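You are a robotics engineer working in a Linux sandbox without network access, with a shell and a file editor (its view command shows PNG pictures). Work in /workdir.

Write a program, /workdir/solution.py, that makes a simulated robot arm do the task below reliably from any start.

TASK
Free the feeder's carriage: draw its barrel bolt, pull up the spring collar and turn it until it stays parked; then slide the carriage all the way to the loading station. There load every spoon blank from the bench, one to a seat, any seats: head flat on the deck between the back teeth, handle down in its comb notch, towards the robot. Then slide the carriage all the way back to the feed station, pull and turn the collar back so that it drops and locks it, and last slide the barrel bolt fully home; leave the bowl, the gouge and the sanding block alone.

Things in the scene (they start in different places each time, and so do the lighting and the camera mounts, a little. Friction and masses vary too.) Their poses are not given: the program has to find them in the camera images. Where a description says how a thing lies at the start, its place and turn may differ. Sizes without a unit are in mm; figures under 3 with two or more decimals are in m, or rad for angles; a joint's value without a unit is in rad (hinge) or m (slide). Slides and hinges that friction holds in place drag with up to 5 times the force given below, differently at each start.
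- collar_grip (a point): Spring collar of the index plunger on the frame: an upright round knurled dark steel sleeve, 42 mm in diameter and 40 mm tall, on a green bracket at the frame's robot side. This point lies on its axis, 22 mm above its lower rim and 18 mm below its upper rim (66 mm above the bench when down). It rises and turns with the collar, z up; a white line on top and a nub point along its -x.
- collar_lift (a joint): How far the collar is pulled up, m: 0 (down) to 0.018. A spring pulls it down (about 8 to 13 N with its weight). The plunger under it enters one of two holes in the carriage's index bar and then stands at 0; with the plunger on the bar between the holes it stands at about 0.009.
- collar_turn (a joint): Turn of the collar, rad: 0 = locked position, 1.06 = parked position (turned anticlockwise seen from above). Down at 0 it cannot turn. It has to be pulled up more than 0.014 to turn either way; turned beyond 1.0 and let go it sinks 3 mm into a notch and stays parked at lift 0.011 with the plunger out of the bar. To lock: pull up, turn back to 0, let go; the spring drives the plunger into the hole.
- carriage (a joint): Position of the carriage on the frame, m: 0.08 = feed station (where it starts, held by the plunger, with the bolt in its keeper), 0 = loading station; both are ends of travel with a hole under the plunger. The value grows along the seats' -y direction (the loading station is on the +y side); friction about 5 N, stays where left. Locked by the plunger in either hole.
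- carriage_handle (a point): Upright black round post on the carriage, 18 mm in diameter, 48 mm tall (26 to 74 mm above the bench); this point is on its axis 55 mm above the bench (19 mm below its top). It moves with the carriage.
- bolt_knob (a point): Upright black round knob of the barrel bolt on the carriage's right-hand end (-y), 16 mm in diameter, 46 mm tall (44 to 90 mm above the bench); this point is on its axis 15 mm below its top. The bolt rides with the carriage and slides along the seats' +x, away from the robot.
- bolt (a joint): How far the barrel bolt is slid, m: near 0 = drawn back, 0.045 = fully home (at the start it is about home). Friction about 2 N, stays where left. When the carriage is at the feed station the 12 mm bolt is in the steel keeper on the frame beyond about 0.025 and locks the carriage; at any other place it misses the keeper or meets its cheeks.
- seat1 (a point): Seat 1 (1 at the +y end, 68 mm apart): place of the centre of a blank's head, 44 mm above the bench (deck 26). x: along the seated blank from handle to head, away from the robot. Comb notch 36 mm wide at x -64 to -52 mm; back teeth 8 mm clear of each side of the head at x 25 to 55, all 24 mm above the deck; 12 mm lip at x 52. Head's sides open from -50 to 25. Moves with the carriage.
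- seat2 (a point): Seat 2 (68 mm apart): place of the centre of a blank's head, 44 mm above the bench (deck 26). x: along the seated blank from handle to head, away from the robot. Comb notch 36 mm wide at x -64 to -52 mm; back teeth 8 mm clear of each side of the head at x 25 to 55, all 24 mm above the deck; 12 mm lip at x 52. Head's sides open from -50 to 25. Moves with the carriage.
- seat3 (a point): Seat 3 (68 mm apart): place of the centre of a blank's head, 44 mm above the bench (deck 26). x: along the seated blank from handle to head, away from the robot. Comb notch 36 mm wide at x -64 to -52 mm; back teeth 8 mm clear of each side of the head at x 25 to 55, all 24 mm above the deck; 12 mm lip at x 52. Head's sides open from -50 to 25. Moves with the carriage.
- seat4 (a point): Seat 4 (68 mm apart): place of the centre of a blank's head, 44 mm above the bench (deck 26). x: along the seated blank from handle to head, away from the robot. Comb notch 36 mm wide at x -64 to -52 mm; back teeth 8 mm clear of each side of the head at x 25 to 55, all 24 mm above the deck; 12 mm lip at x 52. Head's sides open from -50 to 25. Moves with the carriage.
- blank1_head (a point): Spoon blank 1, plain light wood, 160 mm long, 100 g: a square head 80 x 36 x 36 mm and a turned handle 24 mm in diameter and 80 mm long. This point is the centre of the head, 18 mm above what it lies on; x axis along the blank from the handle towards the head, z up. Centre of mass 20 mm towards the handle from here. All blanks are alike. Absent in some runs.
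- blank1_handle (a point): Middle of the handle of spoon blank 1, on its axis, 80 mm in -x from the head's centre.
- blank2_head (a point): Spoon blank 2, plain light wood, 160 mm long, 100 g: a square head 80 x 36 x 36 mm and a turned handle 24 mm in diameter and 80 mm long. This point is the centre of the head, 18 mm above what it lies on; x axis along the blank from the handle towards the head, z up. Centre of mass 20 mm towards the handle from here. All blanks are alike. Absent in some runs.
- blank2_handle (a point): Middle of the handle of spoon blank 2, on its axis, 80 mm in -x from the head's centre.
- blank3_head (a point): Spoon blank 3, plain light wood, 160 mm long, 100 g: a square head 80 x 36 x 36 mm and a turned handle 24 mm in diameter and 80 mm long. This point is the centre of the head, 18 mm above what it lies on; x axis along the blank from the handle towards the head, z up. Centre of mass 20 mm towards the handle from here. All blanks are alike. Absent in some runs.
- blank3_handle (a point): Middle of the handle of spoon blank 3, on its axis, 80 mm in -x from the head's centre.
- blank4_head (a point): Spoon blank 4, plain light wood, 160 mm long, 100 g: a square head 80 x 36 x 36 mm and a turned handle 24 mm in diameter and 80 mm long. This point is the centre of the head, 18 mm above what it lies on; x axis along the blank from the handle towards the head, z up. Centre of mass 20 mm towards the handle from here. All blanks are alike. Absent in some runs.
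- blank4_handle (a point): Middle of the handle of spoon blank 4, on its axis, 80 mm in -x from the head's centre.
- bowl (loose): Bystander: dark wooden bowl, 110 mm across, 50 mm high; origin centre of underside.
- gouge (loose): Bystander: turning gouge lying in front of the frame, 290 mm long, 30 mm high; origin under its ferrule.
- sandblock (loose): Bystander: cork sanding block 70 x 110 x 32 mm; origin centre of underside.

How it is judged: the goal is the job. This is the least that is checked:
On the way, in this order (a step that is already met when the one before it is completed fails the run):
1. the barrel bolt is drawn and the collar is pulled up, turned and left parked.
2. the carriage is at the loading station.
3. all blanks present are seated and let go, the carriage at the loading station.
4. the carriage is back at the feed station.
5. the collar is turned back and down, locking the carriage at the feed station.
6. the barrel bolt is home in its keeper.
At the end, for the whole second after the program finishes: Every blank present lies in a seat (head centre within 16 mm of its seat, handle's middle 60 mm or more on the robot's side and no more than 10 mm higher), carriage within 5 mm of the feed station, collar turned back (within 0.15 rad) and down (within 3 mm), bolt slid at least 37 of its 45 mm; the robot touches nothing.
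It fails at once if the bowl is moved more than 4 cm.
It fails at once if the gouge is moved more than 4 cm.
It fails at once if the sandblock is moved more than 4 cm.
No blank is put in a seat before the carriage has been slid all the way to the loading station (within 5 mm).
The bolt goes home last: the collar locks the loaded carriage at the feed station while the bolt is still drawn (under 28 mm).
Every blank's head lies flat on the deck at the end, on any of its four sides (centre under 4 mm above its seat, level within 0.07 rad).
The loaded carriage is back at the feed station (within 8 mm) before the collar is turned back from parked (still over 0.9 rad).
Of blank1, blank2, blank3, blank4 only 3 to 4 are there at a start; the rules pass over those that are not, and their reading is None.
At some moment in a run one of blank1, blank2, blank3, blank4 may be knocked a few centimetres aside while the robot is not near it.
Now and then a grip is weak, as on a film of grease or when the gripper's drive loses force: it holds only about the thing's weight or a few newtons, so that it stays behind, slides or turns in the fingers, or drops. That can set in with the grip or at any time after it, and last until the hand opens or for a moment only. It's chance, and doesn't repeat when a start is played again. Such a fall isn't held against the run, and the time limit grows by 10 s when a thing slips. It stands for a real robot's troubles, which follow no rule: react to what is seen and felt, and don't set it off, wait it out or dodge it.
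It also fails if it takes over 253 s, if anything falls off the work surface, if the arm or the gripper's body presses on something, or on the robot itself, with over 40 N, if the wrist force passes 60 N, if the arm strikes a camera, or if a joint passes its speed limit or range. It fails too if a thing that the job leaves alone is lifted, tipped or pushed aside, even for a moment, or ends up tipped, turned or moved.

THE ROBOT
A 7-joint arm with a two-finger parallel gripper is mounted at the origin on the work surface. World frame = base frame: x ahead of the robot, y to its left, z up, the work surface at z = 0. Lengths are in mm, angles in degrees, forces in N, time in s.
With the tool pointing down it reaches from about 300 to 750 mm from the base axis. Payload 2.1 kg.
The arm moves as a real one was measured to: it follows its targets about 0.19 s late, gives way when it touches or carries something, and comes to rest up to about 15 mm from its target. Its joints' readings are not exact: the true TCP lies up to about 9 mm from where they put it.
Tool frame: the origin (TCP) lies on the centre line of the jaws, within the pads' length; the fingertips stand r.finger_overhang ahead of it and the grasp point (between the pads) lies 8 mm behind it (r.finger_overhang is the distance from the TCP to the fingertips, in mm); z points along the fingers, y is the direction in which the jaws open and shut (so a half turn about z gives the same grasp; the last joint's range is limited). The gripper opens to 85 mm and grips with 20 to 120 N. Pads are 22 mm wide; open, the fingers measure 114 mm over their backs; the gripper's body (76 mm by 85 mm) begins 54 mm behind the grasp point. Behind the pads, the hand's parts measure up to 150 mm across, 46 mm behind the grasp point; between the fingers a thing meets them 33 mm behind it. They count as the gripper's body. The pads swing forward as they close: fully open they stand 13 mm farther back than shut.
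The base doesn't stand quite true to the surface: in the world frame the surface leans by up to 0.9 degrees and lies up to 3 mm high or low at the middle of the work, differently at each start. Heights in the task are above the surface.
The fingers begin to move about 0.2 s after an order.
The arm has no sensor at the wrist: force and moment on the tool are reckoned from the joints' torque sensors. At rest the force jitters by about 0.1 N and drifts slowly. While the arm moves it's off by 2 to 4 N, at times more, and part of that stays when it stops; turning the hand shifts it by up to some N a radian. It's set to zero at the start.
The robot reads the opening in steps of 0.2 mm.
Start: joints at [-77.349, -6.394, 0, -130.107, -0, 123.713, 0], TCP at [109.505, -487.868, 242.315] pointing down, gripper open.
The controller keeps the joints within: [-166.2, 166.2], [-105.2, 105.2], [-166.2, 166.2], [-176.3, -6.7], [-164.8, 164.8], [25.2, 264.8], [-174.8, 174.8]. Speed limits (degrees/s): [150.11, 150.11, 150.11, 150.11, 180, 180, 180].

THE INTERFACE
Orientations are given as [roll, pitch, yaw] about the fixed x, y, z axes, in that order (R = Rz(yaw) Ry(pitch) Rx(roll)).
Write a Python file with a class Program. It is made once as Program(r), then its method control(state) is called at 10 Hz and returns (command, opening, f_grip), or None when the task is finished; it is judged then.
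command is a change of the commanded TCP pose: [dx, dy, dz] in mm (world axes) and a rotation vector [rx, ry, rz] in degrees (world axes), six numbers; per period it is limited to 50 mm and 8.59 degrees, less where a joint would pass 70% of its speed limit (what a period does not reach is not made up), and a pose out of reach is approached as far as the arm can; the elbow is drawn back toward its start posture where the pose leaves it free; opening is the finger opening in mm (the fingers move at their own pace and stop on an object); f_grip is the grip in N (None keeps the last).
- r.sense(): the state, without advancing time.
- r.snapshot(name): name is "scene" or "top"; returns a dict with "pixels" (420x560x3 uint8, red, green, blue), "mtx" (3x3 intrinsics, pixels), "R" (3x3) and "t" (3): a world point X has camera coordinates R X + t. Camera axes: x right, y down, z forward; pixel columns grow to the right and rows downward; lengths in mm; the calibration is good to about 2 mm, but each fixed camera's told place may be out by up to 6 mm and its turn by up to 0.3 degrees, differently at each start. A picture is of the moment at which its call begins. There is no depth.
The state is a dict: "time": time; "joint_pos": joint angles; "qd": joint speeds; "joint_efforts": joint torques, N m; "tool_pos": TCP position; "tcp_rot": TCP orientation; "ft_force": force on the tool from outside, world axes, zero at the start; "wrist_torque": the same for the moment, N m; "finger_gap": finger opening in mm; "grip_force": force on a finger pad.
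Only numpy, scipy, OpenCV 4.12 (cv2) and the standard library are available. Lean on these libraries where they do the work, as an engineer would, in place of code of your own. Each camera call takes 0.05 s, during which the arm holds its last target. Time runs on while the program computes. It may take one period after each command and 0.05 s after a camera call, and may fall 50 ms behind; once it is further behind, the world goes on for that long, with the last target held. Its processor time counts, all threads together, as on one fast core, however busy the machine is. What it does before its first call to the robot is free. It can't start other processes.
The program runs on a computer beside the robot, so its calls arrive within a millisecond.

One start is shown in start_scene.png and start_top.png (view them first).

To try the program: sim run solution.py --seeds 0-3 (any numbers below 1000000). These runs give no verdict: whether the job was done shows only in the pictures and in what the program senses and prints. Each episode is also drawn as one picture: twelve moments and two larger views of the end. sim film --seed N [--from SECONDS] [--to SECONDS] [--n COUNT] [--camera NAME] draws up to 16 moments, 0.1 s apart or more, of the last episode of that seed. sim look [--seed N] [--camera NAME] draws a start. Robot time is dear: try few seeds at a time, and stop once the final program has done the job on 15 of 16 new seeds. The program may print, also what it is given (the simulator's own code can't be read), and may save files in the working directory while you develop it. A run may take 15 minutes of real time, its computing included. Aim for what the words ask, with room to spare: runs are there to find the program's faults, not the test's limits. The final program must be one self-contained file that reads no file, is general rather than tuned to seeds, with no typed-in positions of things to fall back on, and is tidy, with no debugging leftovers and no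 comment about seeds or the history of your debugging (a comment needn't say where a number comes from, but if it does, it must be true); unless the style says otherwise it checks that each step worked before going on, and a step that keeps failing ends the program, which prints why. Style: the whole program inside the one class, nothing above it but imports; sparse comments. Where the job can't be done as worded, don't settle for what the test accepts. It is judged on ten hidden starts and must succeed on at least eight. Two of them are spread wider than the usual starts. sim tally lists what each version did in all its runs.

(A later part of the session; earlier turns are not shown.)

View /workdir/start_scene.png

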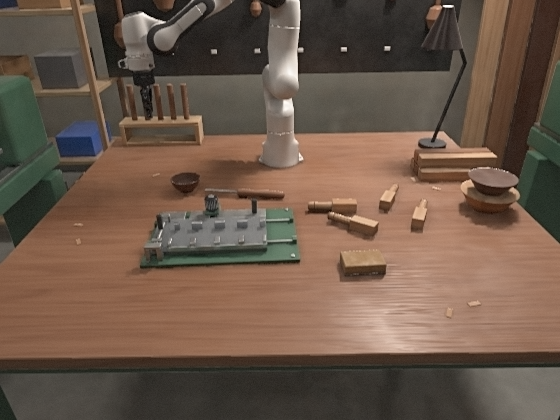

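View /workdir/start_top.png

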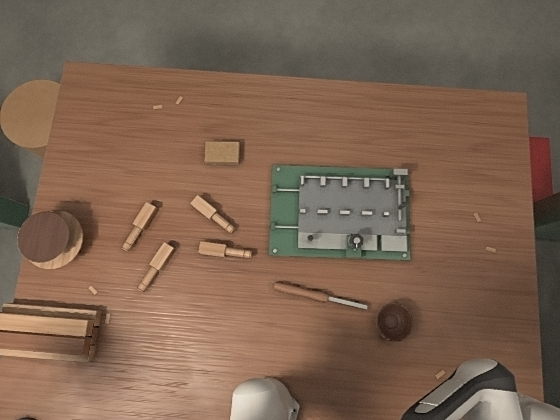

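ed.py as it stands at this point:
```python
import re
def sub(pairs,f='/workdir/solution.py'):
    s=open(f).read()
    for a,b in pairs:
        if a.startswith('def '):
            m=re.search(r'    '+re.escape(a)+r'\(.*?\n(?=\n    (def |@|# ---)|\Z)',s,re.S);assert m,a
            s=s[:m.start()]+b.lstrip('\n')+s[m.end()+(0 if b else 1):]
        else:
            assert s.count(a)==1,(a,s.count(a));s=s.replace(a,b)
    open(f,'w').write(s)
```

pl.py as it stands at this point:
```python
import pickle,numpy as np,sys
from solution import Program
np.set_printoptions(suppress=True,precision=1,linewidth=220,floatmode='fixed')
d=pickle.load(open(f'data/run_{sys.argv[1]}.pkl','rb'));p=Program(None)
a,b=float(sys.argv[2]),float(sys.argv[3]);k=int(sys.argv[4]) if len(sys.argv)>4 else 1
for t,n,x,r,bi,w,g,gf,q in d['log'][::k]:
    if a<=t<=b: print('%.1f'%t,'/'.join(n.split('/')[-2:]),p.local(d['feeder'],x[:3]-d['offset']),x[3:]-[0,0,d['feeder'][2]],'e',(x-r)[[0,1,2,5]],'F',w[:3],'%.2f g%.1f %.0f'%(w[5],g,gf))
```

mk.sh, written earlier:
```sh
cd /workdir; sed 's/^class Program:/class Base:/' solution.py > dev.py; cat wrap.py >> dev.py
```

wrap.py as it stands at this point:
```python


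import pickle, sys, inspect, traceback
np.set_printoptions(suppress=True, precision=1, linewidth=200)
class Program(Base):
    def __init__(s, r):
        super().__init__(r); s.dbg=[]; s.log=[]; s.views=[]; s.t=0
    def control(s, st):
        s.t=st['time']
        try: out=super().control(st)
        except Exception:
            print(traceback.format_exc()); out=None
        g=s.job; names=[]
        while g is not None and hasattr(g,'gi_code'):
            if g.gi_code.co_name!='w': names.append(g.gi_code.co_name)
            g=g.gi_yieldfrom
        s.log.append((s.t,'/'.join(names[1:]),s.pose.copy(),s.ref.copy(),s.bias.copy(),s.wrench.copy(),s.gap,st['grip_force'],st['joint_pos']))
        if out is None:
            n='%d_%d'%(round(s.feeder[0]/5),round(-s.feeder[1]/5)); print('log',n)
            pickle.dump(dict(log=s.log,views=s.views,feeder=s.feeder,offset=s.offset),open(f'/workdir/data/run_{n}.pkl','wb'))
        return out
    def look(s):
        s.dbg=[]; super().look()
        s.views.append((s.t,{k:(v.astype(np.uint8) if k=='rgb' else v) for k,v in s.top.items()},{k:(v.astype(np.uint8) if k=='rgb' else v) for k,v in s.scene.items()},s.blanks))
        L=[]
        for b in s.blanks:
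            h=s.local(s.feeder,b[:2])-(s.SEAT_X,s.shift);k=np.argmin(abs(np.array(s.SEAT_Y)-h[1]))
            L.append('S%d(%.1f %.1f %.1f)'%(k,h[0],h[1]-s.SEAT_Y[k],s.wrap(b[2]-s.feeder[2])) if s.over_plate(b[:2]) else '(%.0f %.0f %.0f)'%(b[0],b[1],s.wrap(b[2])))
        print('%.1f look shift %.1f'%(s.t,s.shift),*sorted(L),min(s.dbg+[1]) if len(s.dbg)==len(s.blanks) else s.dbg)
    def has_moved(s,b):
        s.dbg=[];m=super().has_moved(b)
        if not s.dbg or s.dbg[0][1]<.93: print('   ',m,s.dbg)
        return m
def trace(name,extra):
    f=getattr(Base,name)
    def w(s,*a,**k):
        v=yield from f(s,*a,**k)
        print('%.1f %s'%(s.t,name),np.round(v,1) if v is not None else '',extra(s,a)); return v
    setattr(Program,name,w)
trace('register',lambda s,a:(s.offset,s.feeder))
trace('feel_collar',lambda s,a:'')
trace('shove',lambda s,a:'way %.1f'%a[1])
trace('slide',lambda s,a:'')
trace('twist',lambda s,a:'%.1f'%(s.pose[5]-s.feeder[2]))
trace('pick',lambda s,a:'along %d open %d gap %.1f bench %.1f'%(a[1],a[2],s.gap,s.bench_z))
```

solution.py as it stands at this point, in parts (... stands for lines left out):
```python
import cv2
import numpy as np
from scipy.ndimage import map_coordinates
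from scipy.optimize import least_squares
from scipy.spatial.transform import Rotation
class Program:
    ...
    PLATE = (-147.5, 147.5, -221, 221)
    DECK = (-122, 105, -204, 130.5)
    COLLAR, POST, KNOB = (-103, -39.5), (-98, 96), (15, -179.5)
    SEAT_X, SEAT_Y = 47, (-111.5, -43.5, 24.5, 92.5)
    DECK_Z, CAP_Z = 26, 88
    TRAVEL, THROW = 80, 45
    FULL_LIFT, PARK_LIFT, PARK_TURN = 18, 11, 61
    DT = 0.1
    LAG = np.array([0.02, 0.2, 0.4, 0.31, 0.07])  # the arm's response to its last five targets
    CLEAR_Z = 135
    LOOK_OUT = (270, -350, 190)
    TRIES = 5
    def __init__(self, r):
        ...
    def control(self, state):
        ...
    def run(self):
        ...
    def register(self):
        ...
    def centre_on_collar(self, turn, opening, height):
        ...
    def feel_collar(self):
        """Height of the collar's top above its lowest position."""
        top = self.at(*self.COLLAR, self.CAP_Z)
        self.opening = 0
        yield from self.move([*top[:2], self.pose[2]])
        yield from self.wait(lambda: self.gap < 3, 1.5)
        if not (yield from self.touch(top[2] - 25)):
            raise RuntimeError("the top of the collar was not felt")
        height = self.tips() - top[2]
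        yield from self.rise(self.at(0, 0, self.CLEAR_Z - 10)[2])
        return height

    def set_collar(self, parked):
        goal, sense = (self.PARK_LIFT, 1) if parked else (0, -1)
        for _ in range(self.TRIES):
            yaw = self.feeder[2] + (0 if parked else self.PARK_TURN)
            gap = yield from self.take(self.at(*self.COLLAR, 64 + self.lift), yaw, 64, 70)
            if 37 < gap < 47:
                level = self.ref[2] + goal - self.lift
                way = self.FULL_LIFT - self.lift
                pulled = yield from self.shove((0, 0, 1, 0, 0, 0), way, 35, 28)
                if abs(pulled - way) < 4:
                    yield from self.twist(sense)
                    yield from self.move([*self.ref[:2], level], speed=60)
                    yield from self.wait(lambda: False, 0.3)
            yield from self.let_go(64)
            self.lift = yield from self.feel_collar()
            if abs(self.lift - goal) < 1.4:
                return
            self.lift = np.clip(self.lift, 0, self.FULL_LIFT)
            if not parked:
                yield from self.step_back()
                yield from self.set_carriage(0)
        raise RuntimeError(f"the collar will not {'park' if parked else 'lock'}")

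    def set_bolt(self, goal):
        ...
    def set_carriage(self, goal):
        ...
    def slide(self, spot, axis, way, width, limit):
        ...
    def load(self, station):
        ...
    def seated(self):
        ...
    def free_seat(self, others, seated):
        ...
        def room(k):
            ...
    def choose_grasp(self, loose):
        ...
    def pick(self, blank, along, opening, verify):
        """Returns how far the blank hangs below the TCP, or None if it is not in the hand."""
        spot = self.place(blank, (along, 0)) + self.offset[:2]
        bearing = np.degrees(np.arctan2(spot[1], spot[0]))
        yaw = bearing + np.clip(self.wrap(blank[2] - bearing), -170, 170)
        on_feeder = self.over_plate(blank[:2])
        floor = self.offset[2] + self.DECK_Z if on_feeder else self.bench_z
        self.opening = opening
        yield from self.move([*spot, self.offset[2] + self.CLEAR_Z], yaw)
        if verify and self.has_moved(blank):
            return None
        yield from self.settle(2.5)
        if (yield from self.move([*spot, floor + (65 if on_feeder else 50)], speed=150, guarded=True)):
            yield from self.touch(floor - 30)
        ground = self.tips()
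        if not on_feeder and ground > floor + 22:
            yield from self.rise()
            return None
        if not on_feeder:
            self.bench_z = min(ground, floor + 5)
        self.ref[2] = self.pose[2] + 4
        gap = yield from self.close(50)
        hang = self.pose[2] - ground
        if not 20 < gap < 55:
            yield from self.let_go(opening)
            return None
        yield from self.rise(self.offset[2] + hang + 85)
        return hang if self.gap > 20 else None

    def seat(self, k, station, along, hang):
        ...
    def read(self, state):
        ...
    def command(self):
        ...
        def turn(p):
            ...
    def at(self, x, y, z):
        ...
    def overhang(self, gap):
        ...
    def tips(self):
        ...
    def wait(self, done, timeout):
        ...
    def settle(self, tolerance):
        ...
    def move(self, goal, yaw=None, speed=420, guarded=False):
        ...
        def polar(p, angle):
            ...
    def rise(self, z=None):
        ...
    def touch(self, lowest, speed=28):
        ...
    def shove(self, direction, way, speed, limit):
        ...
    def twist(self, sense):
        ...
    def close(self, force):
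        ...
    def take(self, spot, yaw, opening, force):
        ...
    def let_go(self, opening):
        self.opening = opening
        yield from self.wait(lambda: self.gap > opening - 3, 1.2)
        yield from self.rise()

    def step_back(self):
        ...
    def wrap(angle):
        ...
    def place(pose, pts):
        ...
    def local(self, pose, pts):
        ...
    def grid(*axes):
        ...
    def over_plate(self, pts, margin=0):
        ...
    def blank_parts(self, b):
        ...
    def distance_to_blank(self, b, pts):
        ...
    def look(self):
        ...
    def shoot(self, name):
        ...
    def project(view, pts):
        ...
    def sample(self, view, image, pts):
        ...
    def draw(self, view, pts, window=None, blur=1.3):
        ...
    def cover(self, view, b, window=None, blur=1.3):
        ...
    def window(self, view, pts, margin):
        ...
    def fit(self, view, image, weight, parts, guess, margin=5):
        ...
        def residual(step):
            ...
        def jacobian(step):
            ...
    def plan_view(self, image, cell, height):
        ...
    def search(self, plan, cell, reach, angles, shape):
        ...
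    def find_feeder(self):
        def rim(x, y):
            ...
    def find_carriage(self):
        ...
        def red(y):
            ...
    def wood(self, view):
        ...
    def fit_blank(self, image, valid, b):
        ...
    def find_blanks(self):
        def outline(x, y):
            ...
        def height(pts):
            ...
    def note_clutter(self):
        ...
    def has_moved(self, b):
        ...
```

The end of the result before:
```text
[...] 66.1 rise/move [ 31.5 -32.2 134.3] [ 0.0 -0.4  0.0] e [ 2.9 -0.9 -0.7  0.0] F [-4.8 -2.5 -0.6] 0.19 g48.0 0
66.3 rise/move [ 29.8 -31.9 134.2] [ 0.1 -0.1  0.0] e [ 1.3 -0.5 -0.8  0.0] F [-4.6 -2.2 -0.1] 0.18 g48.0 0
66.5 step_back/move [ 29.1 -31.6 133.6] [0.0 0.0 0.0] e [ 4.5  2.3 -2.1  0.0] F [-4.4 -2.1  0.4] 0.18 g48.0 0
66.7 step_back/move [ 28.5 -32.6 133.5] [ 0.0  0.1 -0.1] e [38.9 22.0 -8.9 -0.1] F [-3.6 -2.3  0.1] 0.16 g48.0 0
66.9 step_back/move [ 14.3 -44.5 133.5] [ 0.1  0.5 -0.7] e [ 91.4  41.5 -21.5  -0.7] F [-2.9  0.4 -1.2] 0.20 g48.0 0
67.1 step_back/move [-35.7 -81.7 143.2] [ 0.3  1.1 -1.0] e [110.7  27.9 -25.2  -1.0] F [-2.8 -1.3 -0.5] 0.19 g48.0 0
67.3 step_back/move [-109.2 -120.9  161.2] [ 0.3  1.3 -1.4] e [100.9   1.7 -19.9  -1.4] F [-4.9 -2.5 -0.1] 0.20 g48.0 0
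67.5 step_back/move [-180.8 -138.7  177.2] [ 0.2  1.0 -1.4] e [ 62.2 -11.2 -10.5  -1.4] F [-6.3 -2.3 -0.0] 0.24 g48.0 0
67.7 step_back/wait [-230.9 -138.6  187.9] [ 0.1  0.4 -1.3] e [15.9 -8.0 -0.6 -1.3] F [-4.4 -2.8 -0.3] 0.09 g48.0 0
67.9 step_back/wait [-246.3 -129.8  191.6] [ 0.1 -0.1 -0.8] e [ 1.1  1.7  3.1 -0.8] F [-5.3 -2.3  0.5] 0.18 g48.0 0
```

```bash
cd /workdir; python3 - <<'E'
from ed import sub
sub([("""        self.ref[2] = self.pose[2] + 4
""","""        self.ref[2] = self.pose[2] + 14
        yield
"""),
("if abs(self.lift - goal) < 1.4:","if -2 < self.lift - goal < 1.5:"),
("        yield from self.rise(self.at(0, 0, self.CLEAR_Z - 10)[2])\n","        yield from self.rise()\n"),
])
sub([("trace('pick'","trace('touch',lambda s,a:'tips %.1f z %.1f'%(s.tips()-s.offset[2],s.pose[2]-s.offset[2]) if s.gap>20 and s.over_plate(s.pose[:2]) else None)\ntrace('pick'"),
("bench %.1f'%(a[1],a[2],s.gap,s.bench_z)","bench %.1f grip %.0f'%(a[1],a[2],s.gap,s.bench_z,s.log[-1][7])"),
("        print('%.1f %s'%(s.t,name)","        if extra(s,a) is not None: print('%.1f %s'%(s.t,name)")],'/workdir/wrap.py')
E
sh mk.sh; sim run dev.py --seeds 1-4
```

```text
seed 1: ran (10.71 s, 0.61 s of it while the program computed)
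  peaks (forces smoothed over 0.04 s; joint_speed as a share of its limit): {'wrist_N': 10.16, 'joint_speed': 0.18}
  printed:
    0.0 look shift -0.5 (368 206 149) (444 280 -135) (519 451 57) (565 218 -173) 0.96
    Stopped at 9.4 s: the top of the collar was not felt
    log 117_30
seed 2: ran (10.12 s, 0.62 s of it while the program computed)
  peaks (forces smoothed over 0.04 s; joint_speed as a share of its limit): {'wrist_N': 11.38, 'joint_speed': 0.18}
  printed:
    0.0 look shift -0.5 (451 372 -32) (478 230 -166) (495 70 -29) (661 45 -80) 0.93
    Stopped at 8.8 s: the top of the collar was not felt
    log 103_50
seed 3: ran (10.43 s, 0.53 s of it while the program computed)
  peaks (forces smoothed over 0.04 s; joint_speed as a share of its limit): {'wrist_N': 12.11, 'joint_speed': 0.17}
  printed:
    0.0 look shift 0.5 (342 415 -171) (480 263 30) (538 166 -138) (570 322 -29) 0.96
    Stopped at 9.1 s: the top of the collar was not felt
    log 115_45
seed 4: ran (9.67 s, 0.57 s of it while the program computed)
  peaks (forces smoothed over 0.04 s; joint_speed as a share of its limit): {'wrist_N': 13.97, 'joint_speed': 0.18}
  printed:
    0.0 look shift -0.8 (535 461 112) (546 173 5) (593 302 120) [0.97, 0.94, 0.98, 0.53]
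    Stopped at 8.4 s: the top of the collar was not felt
    log 102_46
seed 1 drawn, picture: /workdir/pics/film_48_1.png
seed 2 drawn, picture: /workdir/pics/film_48_2.png
seed 3 drawn, picture: /workdir/pics/film_48_3.png
seed 4 drawn, picture: /workdir/pics/film_48_4.png
4 run
```

```bash
cd /workdir; python3 pl.py 117_30 5 10; python3 pl.py 102_46 6 10
```

```text
5.0 settle/wait [-100.9  -24.5   71.8] [-0.1  0.1  0.2] e [ 2.2 -0.8 -0.1  0.2] F [1.1 4.1 0.9] 0.36 g85.1 0
5.1 take/close [-101.4  -24.7   71.3] [-0.1  0.1  0.1] e [ 1.6 -1.0 -0.6  0.1] F [1.2 4.6 1.3] 0.40 g85.1 0
5.2 take/close [-102.0  -24.8   70.8] [-0.2  0.1  0.1] e [ 1.1 -1.2 -1.1  0.1] F [1.6 5.0 1.6] 0.44 g85.1 0
5.3 take/close [-102.3  -25.0   70.5] [-0.2  0.2  0.1] e [ 0.8 -1.4 -1.4  0.1] F [1.5 5.4 1.5] 0.46 g85.1 0
5.4 take/close [-102.4  -25.2   70.4] [-0.3  0.2  0.2] e [ 0.7 -1.6 -1.5  0.2] F [1.4 5.1 1.7] 0.45 g72.9 0
5.5 take/close [-102.6  -31.3   73.0] [-0.7 -0.2 -0.3] e [ 0.8 -7.7  1.1 -0.3] F [ 1.2 -0.9  5.3] 0.41 g58.6 3
5.6 take/close [-102.5  -38.4   75.7] [-1.2 -0.7 -0.9] e [  1.3 -14.7   3.7  -0.9] F [ 0.3 -4.9  3.7] 0.35 g43.5 5
5.7 take/close [-102.4  -39.5   76.2] [-1.3 -0.8 -1.0] e [  1.4 -15.9   4.3  -1.0] F [ 0.3 -1.7  3.4] 0.33 g41.0 31
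5.8 take/close [-102.5  -39.6   76.2] [-1.3 -0.8 -0.9] e [  1.4 -15.9   4.2  -0.9] F [ 0.7 -1.1  4.6] 0.29 g41.0 32
5.9 let_go/wait [-102.5  -39.5   76.2] [-1.3 -0.8 -0.9] e [ 0.0  0.0  0.0 -0.9] F [ 0.1 -1.5  4.9] 0.27 g41.0 32
6.0 let_go/wait [-102.5  -39.6   76.2] [-1.4 -0.8 -0.9] e [-0.0 -0.1  0.0 -0.9] F [ 0.2 -0.4  4.3] 0.25 g41.0 32
6.1 let_go/wait [-102.5  -40.0   76.3] [-1.4 -0.8 -0.9] e [ 0.0 -0.5  0.2 -0.9] F [0.9 5.0 2.3] 0.32 g41.0 31
6.2 let_go/wait [-102.8  -40.5   76.1] [-1.4 -0.8 -0.8] e [-0.3 -1.0 -0.1 -0.8] F [-0.0  4.8  0.5] 0.38 g54.2 0
6.3 let_go/wait [-103.2  -41.2   76.1] [-1.4 -0.7 -0.8] e [-0.7 -1.7 -0.1 -0.8] F [-0.1  5.0  0.0] 0.39 g68.5 0
6.4 let_go/wait [-103.4  -41.6   76.0] [-1.5 -0.7 -0.7] e [-0.9 -2.1 -0.2 -0.7] F [-0.3  5.0  0.0] 0.41 g82.0 0
6.5 rise/move [-103.5  -41.6   76.0] [-1.5 -0.7 -0.7] e [-0.9 -2.2 -1.8 -0.7] F [0.3 4.9 0.1] 0.41 g85.1 0
6.6 rise/move [-103.4  -41.5   76.0] [-1.5 -0.7 -0.7] e [-0.9 -2.1 -6.7 -0.7] F [ 0.5  5.1 -0.0] 0.43 g85.1 0
6.7 rise/move [-103.2  -40.7   76.0] [-1.2 -0.8 -0.5] e [ -0.6  -1.3 -16.5  -0.5] F [0.1 5.2 0.4] 0.41 g85.1 0
6.8 rise/move [-103.0  -40.0   76.7] [-0.8 -0.6 -0.3] e [ -0.5  -0.6 -28.9  -0.3] F [1.4 5.1 0.0] 0.45 g85.1 0
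6.9 rise/move [-101.9  -40.2   79.4] [-0.5 -0.4 -0.2] e [  0.6  -0.7 -39.3  -0.2] F [ 1.1  4.6 -1.4] 0.39 g85.1 0
7.0 rise/move [-100.3  -41.2   86.2] [-0.3 -0.1 -0.1] e [  2.2  -1.5 -42.3  -0.1] F [ 1.5  4.1 -0.9] 0.37 g85.1 0
7.1 rise/move [-98.9 -42.2  97.8] [-0.2  0.0 -0.1] e [  3.7  -2.5 -35.6  -0.1] F [ 0.6  4.6 -1.0] 0.39 g85.1 0
7.2 rise/move [-98.0 -42.9 111.9] [-0.2 -0.0 -0.1] e [  4.6  -3.2 -23.1  -0.1] F [0.6 3.7 0.2] 0.33 g85.1 0
7.3 feel_collar/move [-98.1 -42.8 124.6] [-0.3 -0.1 -0.1] e [ 4.6 -3.1 -9.2 -0.1] F [0.5 4.5 0.8] 0.38 g85.1 0
7.4 feel_collar/move [-98.6 -42.3 133.2] [-0.4 -0.2 -0.1] e [ 4.2 -2.5  1.7 -0.1] F [0.7 4.3 0.7] 0.36 g85.1 0
7.5 feel_collar/move [-98.9 -41.6 136.8] [-0.3 -0.3 -0.0] e [ 4.0 -1.9  8.7 -0.0] F [0.3 4.7 0.4] 0.39 g85.1 0
7.6 feel_collar/move [-99.8 -40.9 136.1] [-0.2 -0.2 -0.0] e [ 3.3 -1.2 10.3 -0.0] F [ 1.2  4.8 -0.4] 0.41 g72.9 0
7.7 feel_collar/move [-102.6  -39.6  133.5] [-0.1  0.2  0.0] e [ 0.4 -0.1  8.9  0.0] F [2.2 4.5 0.6] 0.39 g58.6 0
7.8 feel_collar/wait [-105.6  -38.4  130.7] [0.1 0.5 0.0] e [-2.7  1.0  6.1  0.0] F [1.9 4.3 0.8] 0.38 g43.5 0
7.9 feel_collar/wait [-107.4  -37.7  128.7] [0.2 0.7 0.0] e [-4.5  1.6  4.0  0.0] F [1.5 3.9 0.1] 0.35 g27.7 0
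8.0 feel_collar/wait [-107.9  -37.5  127.6] [0.3 0.8 0.0] e [-5.0  1.8  3.0  0.0] F [2.5 3.4 0.8] 0.33 g11.8 0
8.1 feel_collar/touch [-108.0  -37.3  127.0] [0.3 0.9 0.0] e [-5.1  2.0  5.2  0.0] F [2.0 3.8 1.3] 0.33 g0.2 0
8.2 feel_collar/touch [-107.3  -37.4  126.7] [0.3 0.8 0.0] e [-4.4  1.9  7.7  0.0] F [1.8 4.4 1.1] 0.39 g0.0 0
8.3 feel_collar/touch [-106.0  -37.8  125.9] [0.2 0.5 0.0] e [-3.1  1.5  9.7  0.0] F [1.0 3.8 1.0] 0.32 g0.0 0
8.4 feel_collar/touch [-104.8  -38.4  124.1] [0.2 0.3 0.0] e [-1.9  1.0 10.7  0.0] F [0.8 4.8 0.7] 0.40 g0.0 0
8.5 feel_collar/touch [-104.0  -38.8  121.3] [0.1 0.2 0.0] e [-1.0  0.7 10.7  0.0] F [0.7 4.4 1.0] 0.38 g0.0 0
8.6 feel_collar/touch [-103.5  -39.1  118.1] [0.1 0.2 0.0] e [-0.5  0.4 10.3  0.0] F [0.6 5.0 0.8] 0.42 g0.0 0
8.7 feel_collar/touch [-103.0  -39.4  114.9] [0.1 0.1 0.0] e [-0.0  0.1  9.9  0.0] F [0.8 4.2 0.9] 0.36 g0.0 0
8.8 feel_collar/touch [-102.6  -39.6  112.0] [ 0.1  0.1 -0.0] e [ 0.4 -0.1  9.8 -0.0] F [0.9 4.9 1.0] 0.41 g0.0 0
8.9 feel_collar/touch [-102.4  -39.6  109.2] [ 0.1  0.1 -0.0] e [ 0.6 -0.1  9.7 -0.0] F [0.4 4.1 1.2] 0.33 g0.0 0
9.0 feel_collar/touch [-102.4  -39.6  106.4] [0.1 0.0 0.0] e [ 0.6 -0.0  9.7  0.0] F [1.4 4.5 0.0] 0.40 g0.0 0
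9.1 feel_collar/touch [-102.5  -39.5  103.6] [0.1 0.0 0.0] e [0.5 0.1 9.8 0.0] F [1.0 3.4 0.7] 0.30 g0.0 0
9.2 feel_collar/touch [-102.7  -39.4  100.9] [ 0.1 -0.0  0.0] e [0.3 0.2 9.9 0.0] F [1.3 4.1 1.7] 0.36 g0.0 0
9.3 feel_collar/touch [-102.5  -39.5  100.7] [ 0.1 -0.1  0.0] e [ 0.5  0.0 12.5  0.0] F [-0.9  5.7  5.6] 0.42 g-0.0 2
9.4  [-102.5  -39.5  100.7] [ 0.0 -0.1  0.0] e [0.5 0.0 2.0 0.0] F [-1.4  5.8  8.4] 0.41 g-0.0 4
6.1 rise/move [-98.5 -42.6  83.5] [-0.7 -0.3 -0.4] e [  3.4  -3.3 -44.7  -0.4] F [ 3.9 -1.1 -2.0] 0.16 g85.1 0
6.2 rise/move [-97.5 -43.4  95.7] [-0.6 -0.2 -0.4] e [  4.3  -4.2 -37.6  -0.4] F [ 4.0  0.1 -1.5] 0.10 g85.1 0
6.3 rise/move [-97.0 -44.0 110.8] [-0.6 -0.2 -0.4] e [  4.8  -4.7 -24.2  -0.4] F [ 3.6 -1.3 -0.4] 0.15 g85.1 0
6.4 feel_collar/move [-97.3 -43.8 124.4] [-0.7 -0.3 -0.3] e [ 4.6 -4.6 -9.4 -0.3] F [ 3.4 -1.1  0.6] 0.14 g85.1 0
6.5 feel_collar/move [-98.0 -43.1 133.6] [-0.8 -0.3 -0.2] e [ 4.2 -3.8  2.1 -0.2] F [ 3.3 -0.0 -0.3] 0.11 g85.1 0
6.6 feel_collar/move [-98.4 -42.3 137.4] [-0.7 -0.4 -0.2] e [ 4.1 -3.0  9.4 -0.2] F [3.2 0.1 0.8] 0.10 g85.1 0
6.7 feel_collar/move [-99.4 -41.4 136.7] [-0.5 -0.3 -0.1] e [ 3.4 -2.1 11.1 -0.1] F [ 4.7 -0.9  0.2] 0.17 g72.9 0
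6.8 feel_collar/move [-102.3  -39.8  134.1] [-0.2 -0.0 -0.1] e [ 0.7 -0.4  9.6 -0.1] F [ 4.2 -0.4  0.7] 0.14 g58.6 0
6.9 feel_collar/wait [-105.2  -38.4  130.9] [ 0.1  0.3 -0.0] e [-2.2  1.2  6.5 -0.0] F [ 4.3 -1.2 -0.2] 0.19 g43.5 0
7.0 feel_collar/wait [-106.9  -37.7  128.4] [ 0.3  0.6 -0.0] e [-3.8  2.1  3.9 -0.0] F [ 4.2 -1.6 -0.3] 0.22 g27.7 0
7.1 feel_collar/wait [-107.5  -37.3  126.8] [ 0.4  0.7 -0.0] e [-4.4  2.5  2.4 -0.0] F [ 3.7 -1.0  0.8] 0.16 g11.8 0
7.2 feel_collar/touch [-107.7  -37.0  126.0] [ 0.5  0.8 -0.0] e [-4.6  2.8  4.4 -0.0] F [ 4.4 -0.9  0.6] 0.16 g0.2 0
7.3 feel_collar/touch [-107.3  -36.9  125.8] [0.5 0.7 0.0] e [-4.2  2.8  7.0  0.0] F [ 4.5 -0.7  0.9] 0.16 g0.0 0
7.4 feel_collar/touch [-106.2  -37.4  125.3] [0.3 0.5 0.0] e [-3.1  2.2  9.3  0.0] F [4.4 0.2 0.8] 0.11 g0.0 0
7.5 feel_collar/touch [-104.9  -38.1  123.8] [0.2 0.3 0.0] e [-1.9  1.5 10.6  0.0] F [ 3.6 -0.6 -0.0] 0.13 g0.0 0
7.6 feel_collar/touch [-104.0  -38.6  121.2] [0.2 0.2 0.0] e [-1.0  1.0 10.7  0.0] F [ 3.1 -0.1 -0.2] 0.09 g0.0 0
7.7 feel_collar/touch [-103.5  -38.9  118.0] [0.2 0.1 0.0] e [-0.4  0.6 10.4  0.0] F [ 3.1 -0.3 -0.7] 0.11 g0.0 0
7.8 feel_collar/touch [-103.0  -39.2  114.8] [ 0.2  0.1 -0.0] e [-0.0  0.3 10.0 -0.0] F [ 3.9 -0.1 -0.7] 0.11 g0.0 0
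7.9 feel_collar/touch [-102.6  -39.5  111.9] [ 0.2  0.1 -0.0] e [ 0.4  0.0  9.8 -0.0] F [ 4.6  0.4 -0.2] 0.11 g0.0 0
8.0 feel_collar/touch [-102.1  -39.6  109.1] [ 0.2  0.0 -0.0] e [ 0.8 -0.2  9.9 -0.0] F [3.7 0.5 0.2] 0.08 g0.0 0
8.1 feel_collar/touch [-101.9  -39.7  106.3] [ 0.2 -0.0 -0.0] e [ 1.1 -0.3  9.9 -0.0] F [3.9 0.4 0.2] 0.09 g0.0 0
8.2 feel_collar/touch [-101.8  -39.8  105.0] [ 0.1 -0.1 -0.0] e [ 1.2 -0.4 11.3 -0.0] F [2.4 1.9 4.6] 0.10 g-0.0 2
8.3 feel_collar/touch [-101.8  -39.8  104.9] [ 0.1 -0.1 -0.0] e [ 1.2 -0.4 14.1 -0.0] F [2.0 2.3 7.8] 0.09 g-0.0 4
8.4  [-101.8  -39.8  104.9] [ 0.1 -0.1 -0.0] e [ 1.2 -0.4  2.0 -0.0] F [ 0.9  2.9 10.1] 0.08 g-0.0 5
```

```bash
cd /workdir; sed -i "s/extra(s,a)); return v/extra(s,a))\n        return v/; s/np.round(v,1) if v is not None/np.round(float(v),1) if v is not None/" wrap.py; sh mk.sh; sim run dev.py --seeds 1-4
```

```text
seed 1: ran (167.49 s, 4.09 s of it while the program computed)
  peaks (forces smoothed over 0.04 s; joint_speed as a share of its limit): {'wrist_N': 30.84, 'joint_speed': 0.56}
  printed:
    0.0 look shift -0.5 (368 206 149) (444 280 -135) (519 451 57) (565 218 -173) 0.96
    10.3 feel_collar 1.7 
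    16.1 register  (array([  5.9, -15.6,   1.7]), array([ 585.1, -150.1,    3.1]))
    21.3 shove 46.1 way 45.6
    23.4 slide -29.6 
    29.5 shove 18.8 way 18.0
    31.6 twist  62.9
    37.1 feel_collar 10.3 
    44.4 shove 81.4 way 80.7
    46.7 slide 175.7 
    49.0 look shift 79.2 (368 206 149) (444 280 -135) (477 508 35) (565 218 -173) 0.96
    58.3 pick 16.2 along -20 open 60 gap 35.4 bench -1.5 grip 50
    65.8 touch 1.0 tips 29.7 z 39.1
    69.4 look shift 79.2 (368 206 149) (444 280 -135) (477 507 35) S0(5.2 3.8 0.1) 0.96
    78.4 pick 15.0 along -20 open 60 gap 35.4 bench 0.1 grip 50
    85.3 touch 1.0 tips 28.1 z 37.5
    89.1 look shift 79.2 (368 206 149) (477 507 35) S0(5.2 3.9 0.2) S1(3.5 2.3 -0.7) 0.96
    98.0 pick 14.5 along -20 open 60 gap 35.4 bench 1.5 grip 50
    104.3 touch 1.0 tips 27.7 z 37.1
    108.2 look shift 79.2 (477 508 35) S0(5.1 3.9 0.2) S1(3.4 2.4 -0.7) S2(5.1 2.3 -0.4) 0.96
    117.7 pick 16.9 along -20 open 60 gap 35.4 bench 0.0 grip 50
    124.1 touch 1.0 tips 29.8 z 39.2
    128.1 look shift 79.2 S0(5.2 3.9 0.2) S1(3.5 2.4 -0.7) S2(5.1 2.3 -0.4) S3(-1.3 1.2 -0.3) 0.98
    136.2 shove 81.4 way 79.5
    138.6 slide 95.0 
    140.8 look shift -0.5 S0(5.2 3.9 0.4) S1(3.8 2.3 -0.3) S2(5.1 2.1 -0.1) S3(-1.4 1.2 0.2) 0.97
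    147.1 shove 8.4 way 7.7
    149.2 twist  -2.3
    155.2 feel_collar -0.0 
    161.0 shove 45.1 way 43.5
    163.1 slide 15.8 
    165.5 look shift -0.8 S0(5.1 4.2 0.4) S1(3.8 2.5 -0.4) S2(5.1 2.4 -0.1) S3(-1.3 1.4 0.2) 0.97
    Done: 4 blanks loaded, carriage locked and bolted.
    log 117_30
seed 2: ran (157.61 s, 4.21 s of it while the program computed)
  peaks (forces smoothed over 0.04 s; joint_speed as a share of its limit): {'wrist_N': 31.92, 'joint_speed': 0.49}
  printed:
    0.0 look shift -0.5 (451 372 -32) (478 230 -166) (495 70 -29) (661 45 -80) 0.93
    9.7 feel_collar -2.9 
    15.1 register  (array([-7.5, -8.1, -2.9]), array([ 513.3, -248.7,   -3. ]))
    20.2 shove 46.0 way 45.4
    22.2 slide -29.8 
    28.1 shove 18.7 way 18.0
    30.2 twist  63.0
    35.6 feel_collar 10.2 
    42.7 shove 81.1 way 79.6
    44.9 slide 176.8 
    46.9 look shift 79.2 (451 372 -32) (477 229 -166) (495 70 -29) (662 45 -80) 0.93
    54.5 pick 14.3 along -20 open 60 gap 35.4 bench -0.2 grip 50
    59.8 touch 1.0 tips 29.2 z 38.6
    63.2 look shift 79.8 (425 409 -34) (477 229 -165) (662 45 -80) S0(0.1 1.3 2.0) 0.93
    72.5 pick 14.5 along -20 open 60 gap 35.4 bench 1.2 grip 50
    80.0 touch 1.0 tips 30.1 z 39.6
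    83.3 look shift 79.2 (425 409 -34) (661 45 -80) S0(0.1 1.9 2.2) S1(3.2 0.6 -0.5) 0.93
    91.7 pick 16.5 along -20 open 60 gap 35.4 bench -0.0 grip 50
    98.1 touch 1.0 tips 32.4 z 41.8
    101.6 look shift 79.2 (425 408 -34) S0(0.0 2.0 2.2) S1(3.2 0.7 -0.4) S2(-0.6 -0.2 -2.1) 0.93
    110.5 pick 15.2 along -20 open 60 gap 35.4 bench 3.1 grip 49
    116.8 touch 1.0 tips 32.3 z 41.7
    120.5 look shift 79.2 S0(0.1 1.8 2.1) S1(3.2 0.7 -0.4) S2(-0.7 -0.0 -2.0) S3(3.0 0.5 1.7) 0.97
    128.1 shove 80.5 way 80.1
    130.3 slide 96.2 
    132.1 look shift -0.5 S0(-0.4 1.6 2.2) S1(3.1 0.7 -0.2) S2(-1.1 -0.5 -1.8) S3(2.9 0.1 2.1) 0.96
    137.7 shove 8.4 way 7.8
    139.8 twist  -1.2
    145.4 feel_collar 0.1 
    151.1 shove 44.4 way 43.1
    153.1 slide 15.7 
    155.5 look shift -0.5 S0(-0.7 1.6 2.2) S1(3.0 0.8 -0.2) S2(-1.1 -0.5 -1.7) S3(2.8 0.1 2.1) 0.96
    Done: 4 blanks loaded, carriage locked and bolted.
    log 103_50
seed 3: ran (163.42 s, 3.92 s of it while the program computed)
  peaks (forces smoothed over 0.04 s; joint_speed as a share of its limit): {'wrist_N': 31.66, 'joint_speed': 0.57}
  printed:
    0.0 look shift 0.5 (342 415 -171) (480 263 30) (538 166 -138) (570 322 -29) 0.96
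    10.0 feel_collar -3.7 
    15.4 register  (array([-2.4, -2.9, -3.7]), array([ 574.7, -222.5,    0.5]))
    20.6 shove 46.1 way 45.4
    22.7 slide -29.8 
    28.8 shove 18.8 way 18.0
    30.9 twist  63.3
    36.1 feel_collar 10.3 
    43.5 shove 81.3 way 79.7
    45.8 slide 176.7 
    48.0 look shift 79.2 (320 486 -150) (480 263 30) (538 166 -138) (570 322 -29) 0.95
    56.3 pick 14.9 along -20 open 60 gap 35.4 bench -2.9 grip 50
    62.4 touch 1.0 tips 31.3 z 40.7
    65.9 look shift 79.2 (320 486 -150) (538 166 -138) (570 322 -29) S0(1.0 2.3 0.8) 0.95
    74.7 pick 15.8 along -20 open 60 gap 35.4 bench -1.7 grip 51
    81.2 touch 1.0 tips 32.6 z 42.0
    84.8 look shift 79.2 (320 486 -150) (570 322 -29) S0(0.9 2.5 0.9) S1(3.7 1.3 -0.4) 0.95
    94.4 pick 16.6 along -20 open 60 gap 35.6 bench -3.9 grip 36
    103.3 touch 1.0 tips 32.8 z 42.2
    107.0 look shift 79.2 (570 322 -29) S0(0.8 2.4 0.9) S1(3.8 1.3 -0.5) S2(-1.7 1.5 -0.6) 0.95
    115.9 pick 16.4 along -20 open 60 gap 35.4 bench -1.4 grip 50
    121.5 touch 1.0 tips 33.4 z 42.9
    125.3 look shift 79.2 S0(1.0 2.5 0.9) S1(3.7 1.3 -0.5) S2(-1.7 1.6 -0.5) S3(1.4 1.1 0.2) 0.97
    133.3 shove 80.9 way 80.0
    135.6 slide 96.0 
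    137.6 look shift 0.5 S0(0.9 0.6 0.9) S1(4.1 -0.5 -0.4) S2(-1.5 0.3 -0.3) S3(1.6 -0.2 0.4) 0.97
    143.6 shove 8.4 way 7.7
    145.7 twist  -2.1
    151.3 feel_collar 0.0 
    157.0 shove 45.1 way 43.9
    159.0 slide 15.6 
    161.4 look shift 0.5 S0(0.9 0.6 1.0) S1(3.8 -0.4 -0.3) S2(-1.4 0.3 -0.3) S3(1.6 -0.3 0.3) 0.97
    Done: 4 blanks loaded, carriage locked and bolted.
    log 115_45
seed 4: ran (142.48 s, 3.78 s of it while the program computed)
  peaks (forces smoothed over 0.04 s; joint_speed as a share of its limit): {'wrist_N': 30.71, 'joint_speed': 0.48}
  printed:
    0.0 look shift -0.8 (535 461 112) (546 173 5) (593 302 120) [0.97, 0.94, 0.98, 0.53]
    9.3 feel_collar 5.9 
    14.6 register  (array([ 5.3, -5.2,  5.9]), array([ 508.2, -230.8,   -3.2]))
    19.8 shove 44.7 way 45.0
    21.9 slide -28.7 
    27.8 shove 18.8 way 18.0
    29.9 twist  63.4
    35.3 feel_collar 10.3 
    42.4 shove 81.4 way 80.0
    44.7 slide 176.4 
    46.8 look shift 79.5 (535 461 112) (547 173 5) (593 302 120) 0.94
    55.4 pick 15.2 along -20 open 60 gap 35.4 bench 2.3 grip 50
    60.7 touch 1.0 tips 28.3 z 37.7
    64.2 look shift 79.5 (535 461 113) (593 302 120) S1(-4.9 1.4 2.0) 0.94
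    73.4 pick 17.4 along -20 open 60 gap 35.4 bench 1.1 grip 50
    80.3 touch 1.0 tips 30.1 z 39.5
    83.8 look shift 79.5 (535 462 112) S1(-4.9 1.4 2.0) S2(2.1 0.8 0.1) 0.98
    93.4 pick 17.6 along -20 open 60 gap 35.4 bench 1.1 grip 50
    100.7 touch 1.0 tips 30.5 z 39.9
    104.3 look shift 79.5 S1(-5.0 1.4 2.0) S2(2.0 0.9 0.1) S3(1.0 0.3 -0.6) 0.97
    112.3 shove 81.2 way 80.1
    114.6 slide 95.7 
    116.5 look shift -0.8 S1(-3.4 1.2 2.1) S2(2.2 1.1 0.4) S3(1.2 0.5 -0.1) 0.96
    122.2 shove 8.4 way 7.7
    124.2 twist  1.0
    130.2 feel_collar 0.0 
    135.9 shove 45.4 way 42.9
    138.1 slide 16.6 
    140.4 look shift -0.8 S1(-3.1 1.3 2.1) S2(2.3 1.2 0.5) S3(1.1 0.5 -0.1) 0.96
    Done: 3 blanks loaded, carriage locked and bolted.
    log 102_46
seed 1 drawn, picture: /workdir/pics/film_52_1.png
seed 2 drawn, picture: /workdir/pics/film_52_2.png
seed 3 drawn, picture: /workdir/pics/film_52_3.png
seed 4 drawn, picture: /workdir/pics/film_52_4.png
4 run
```

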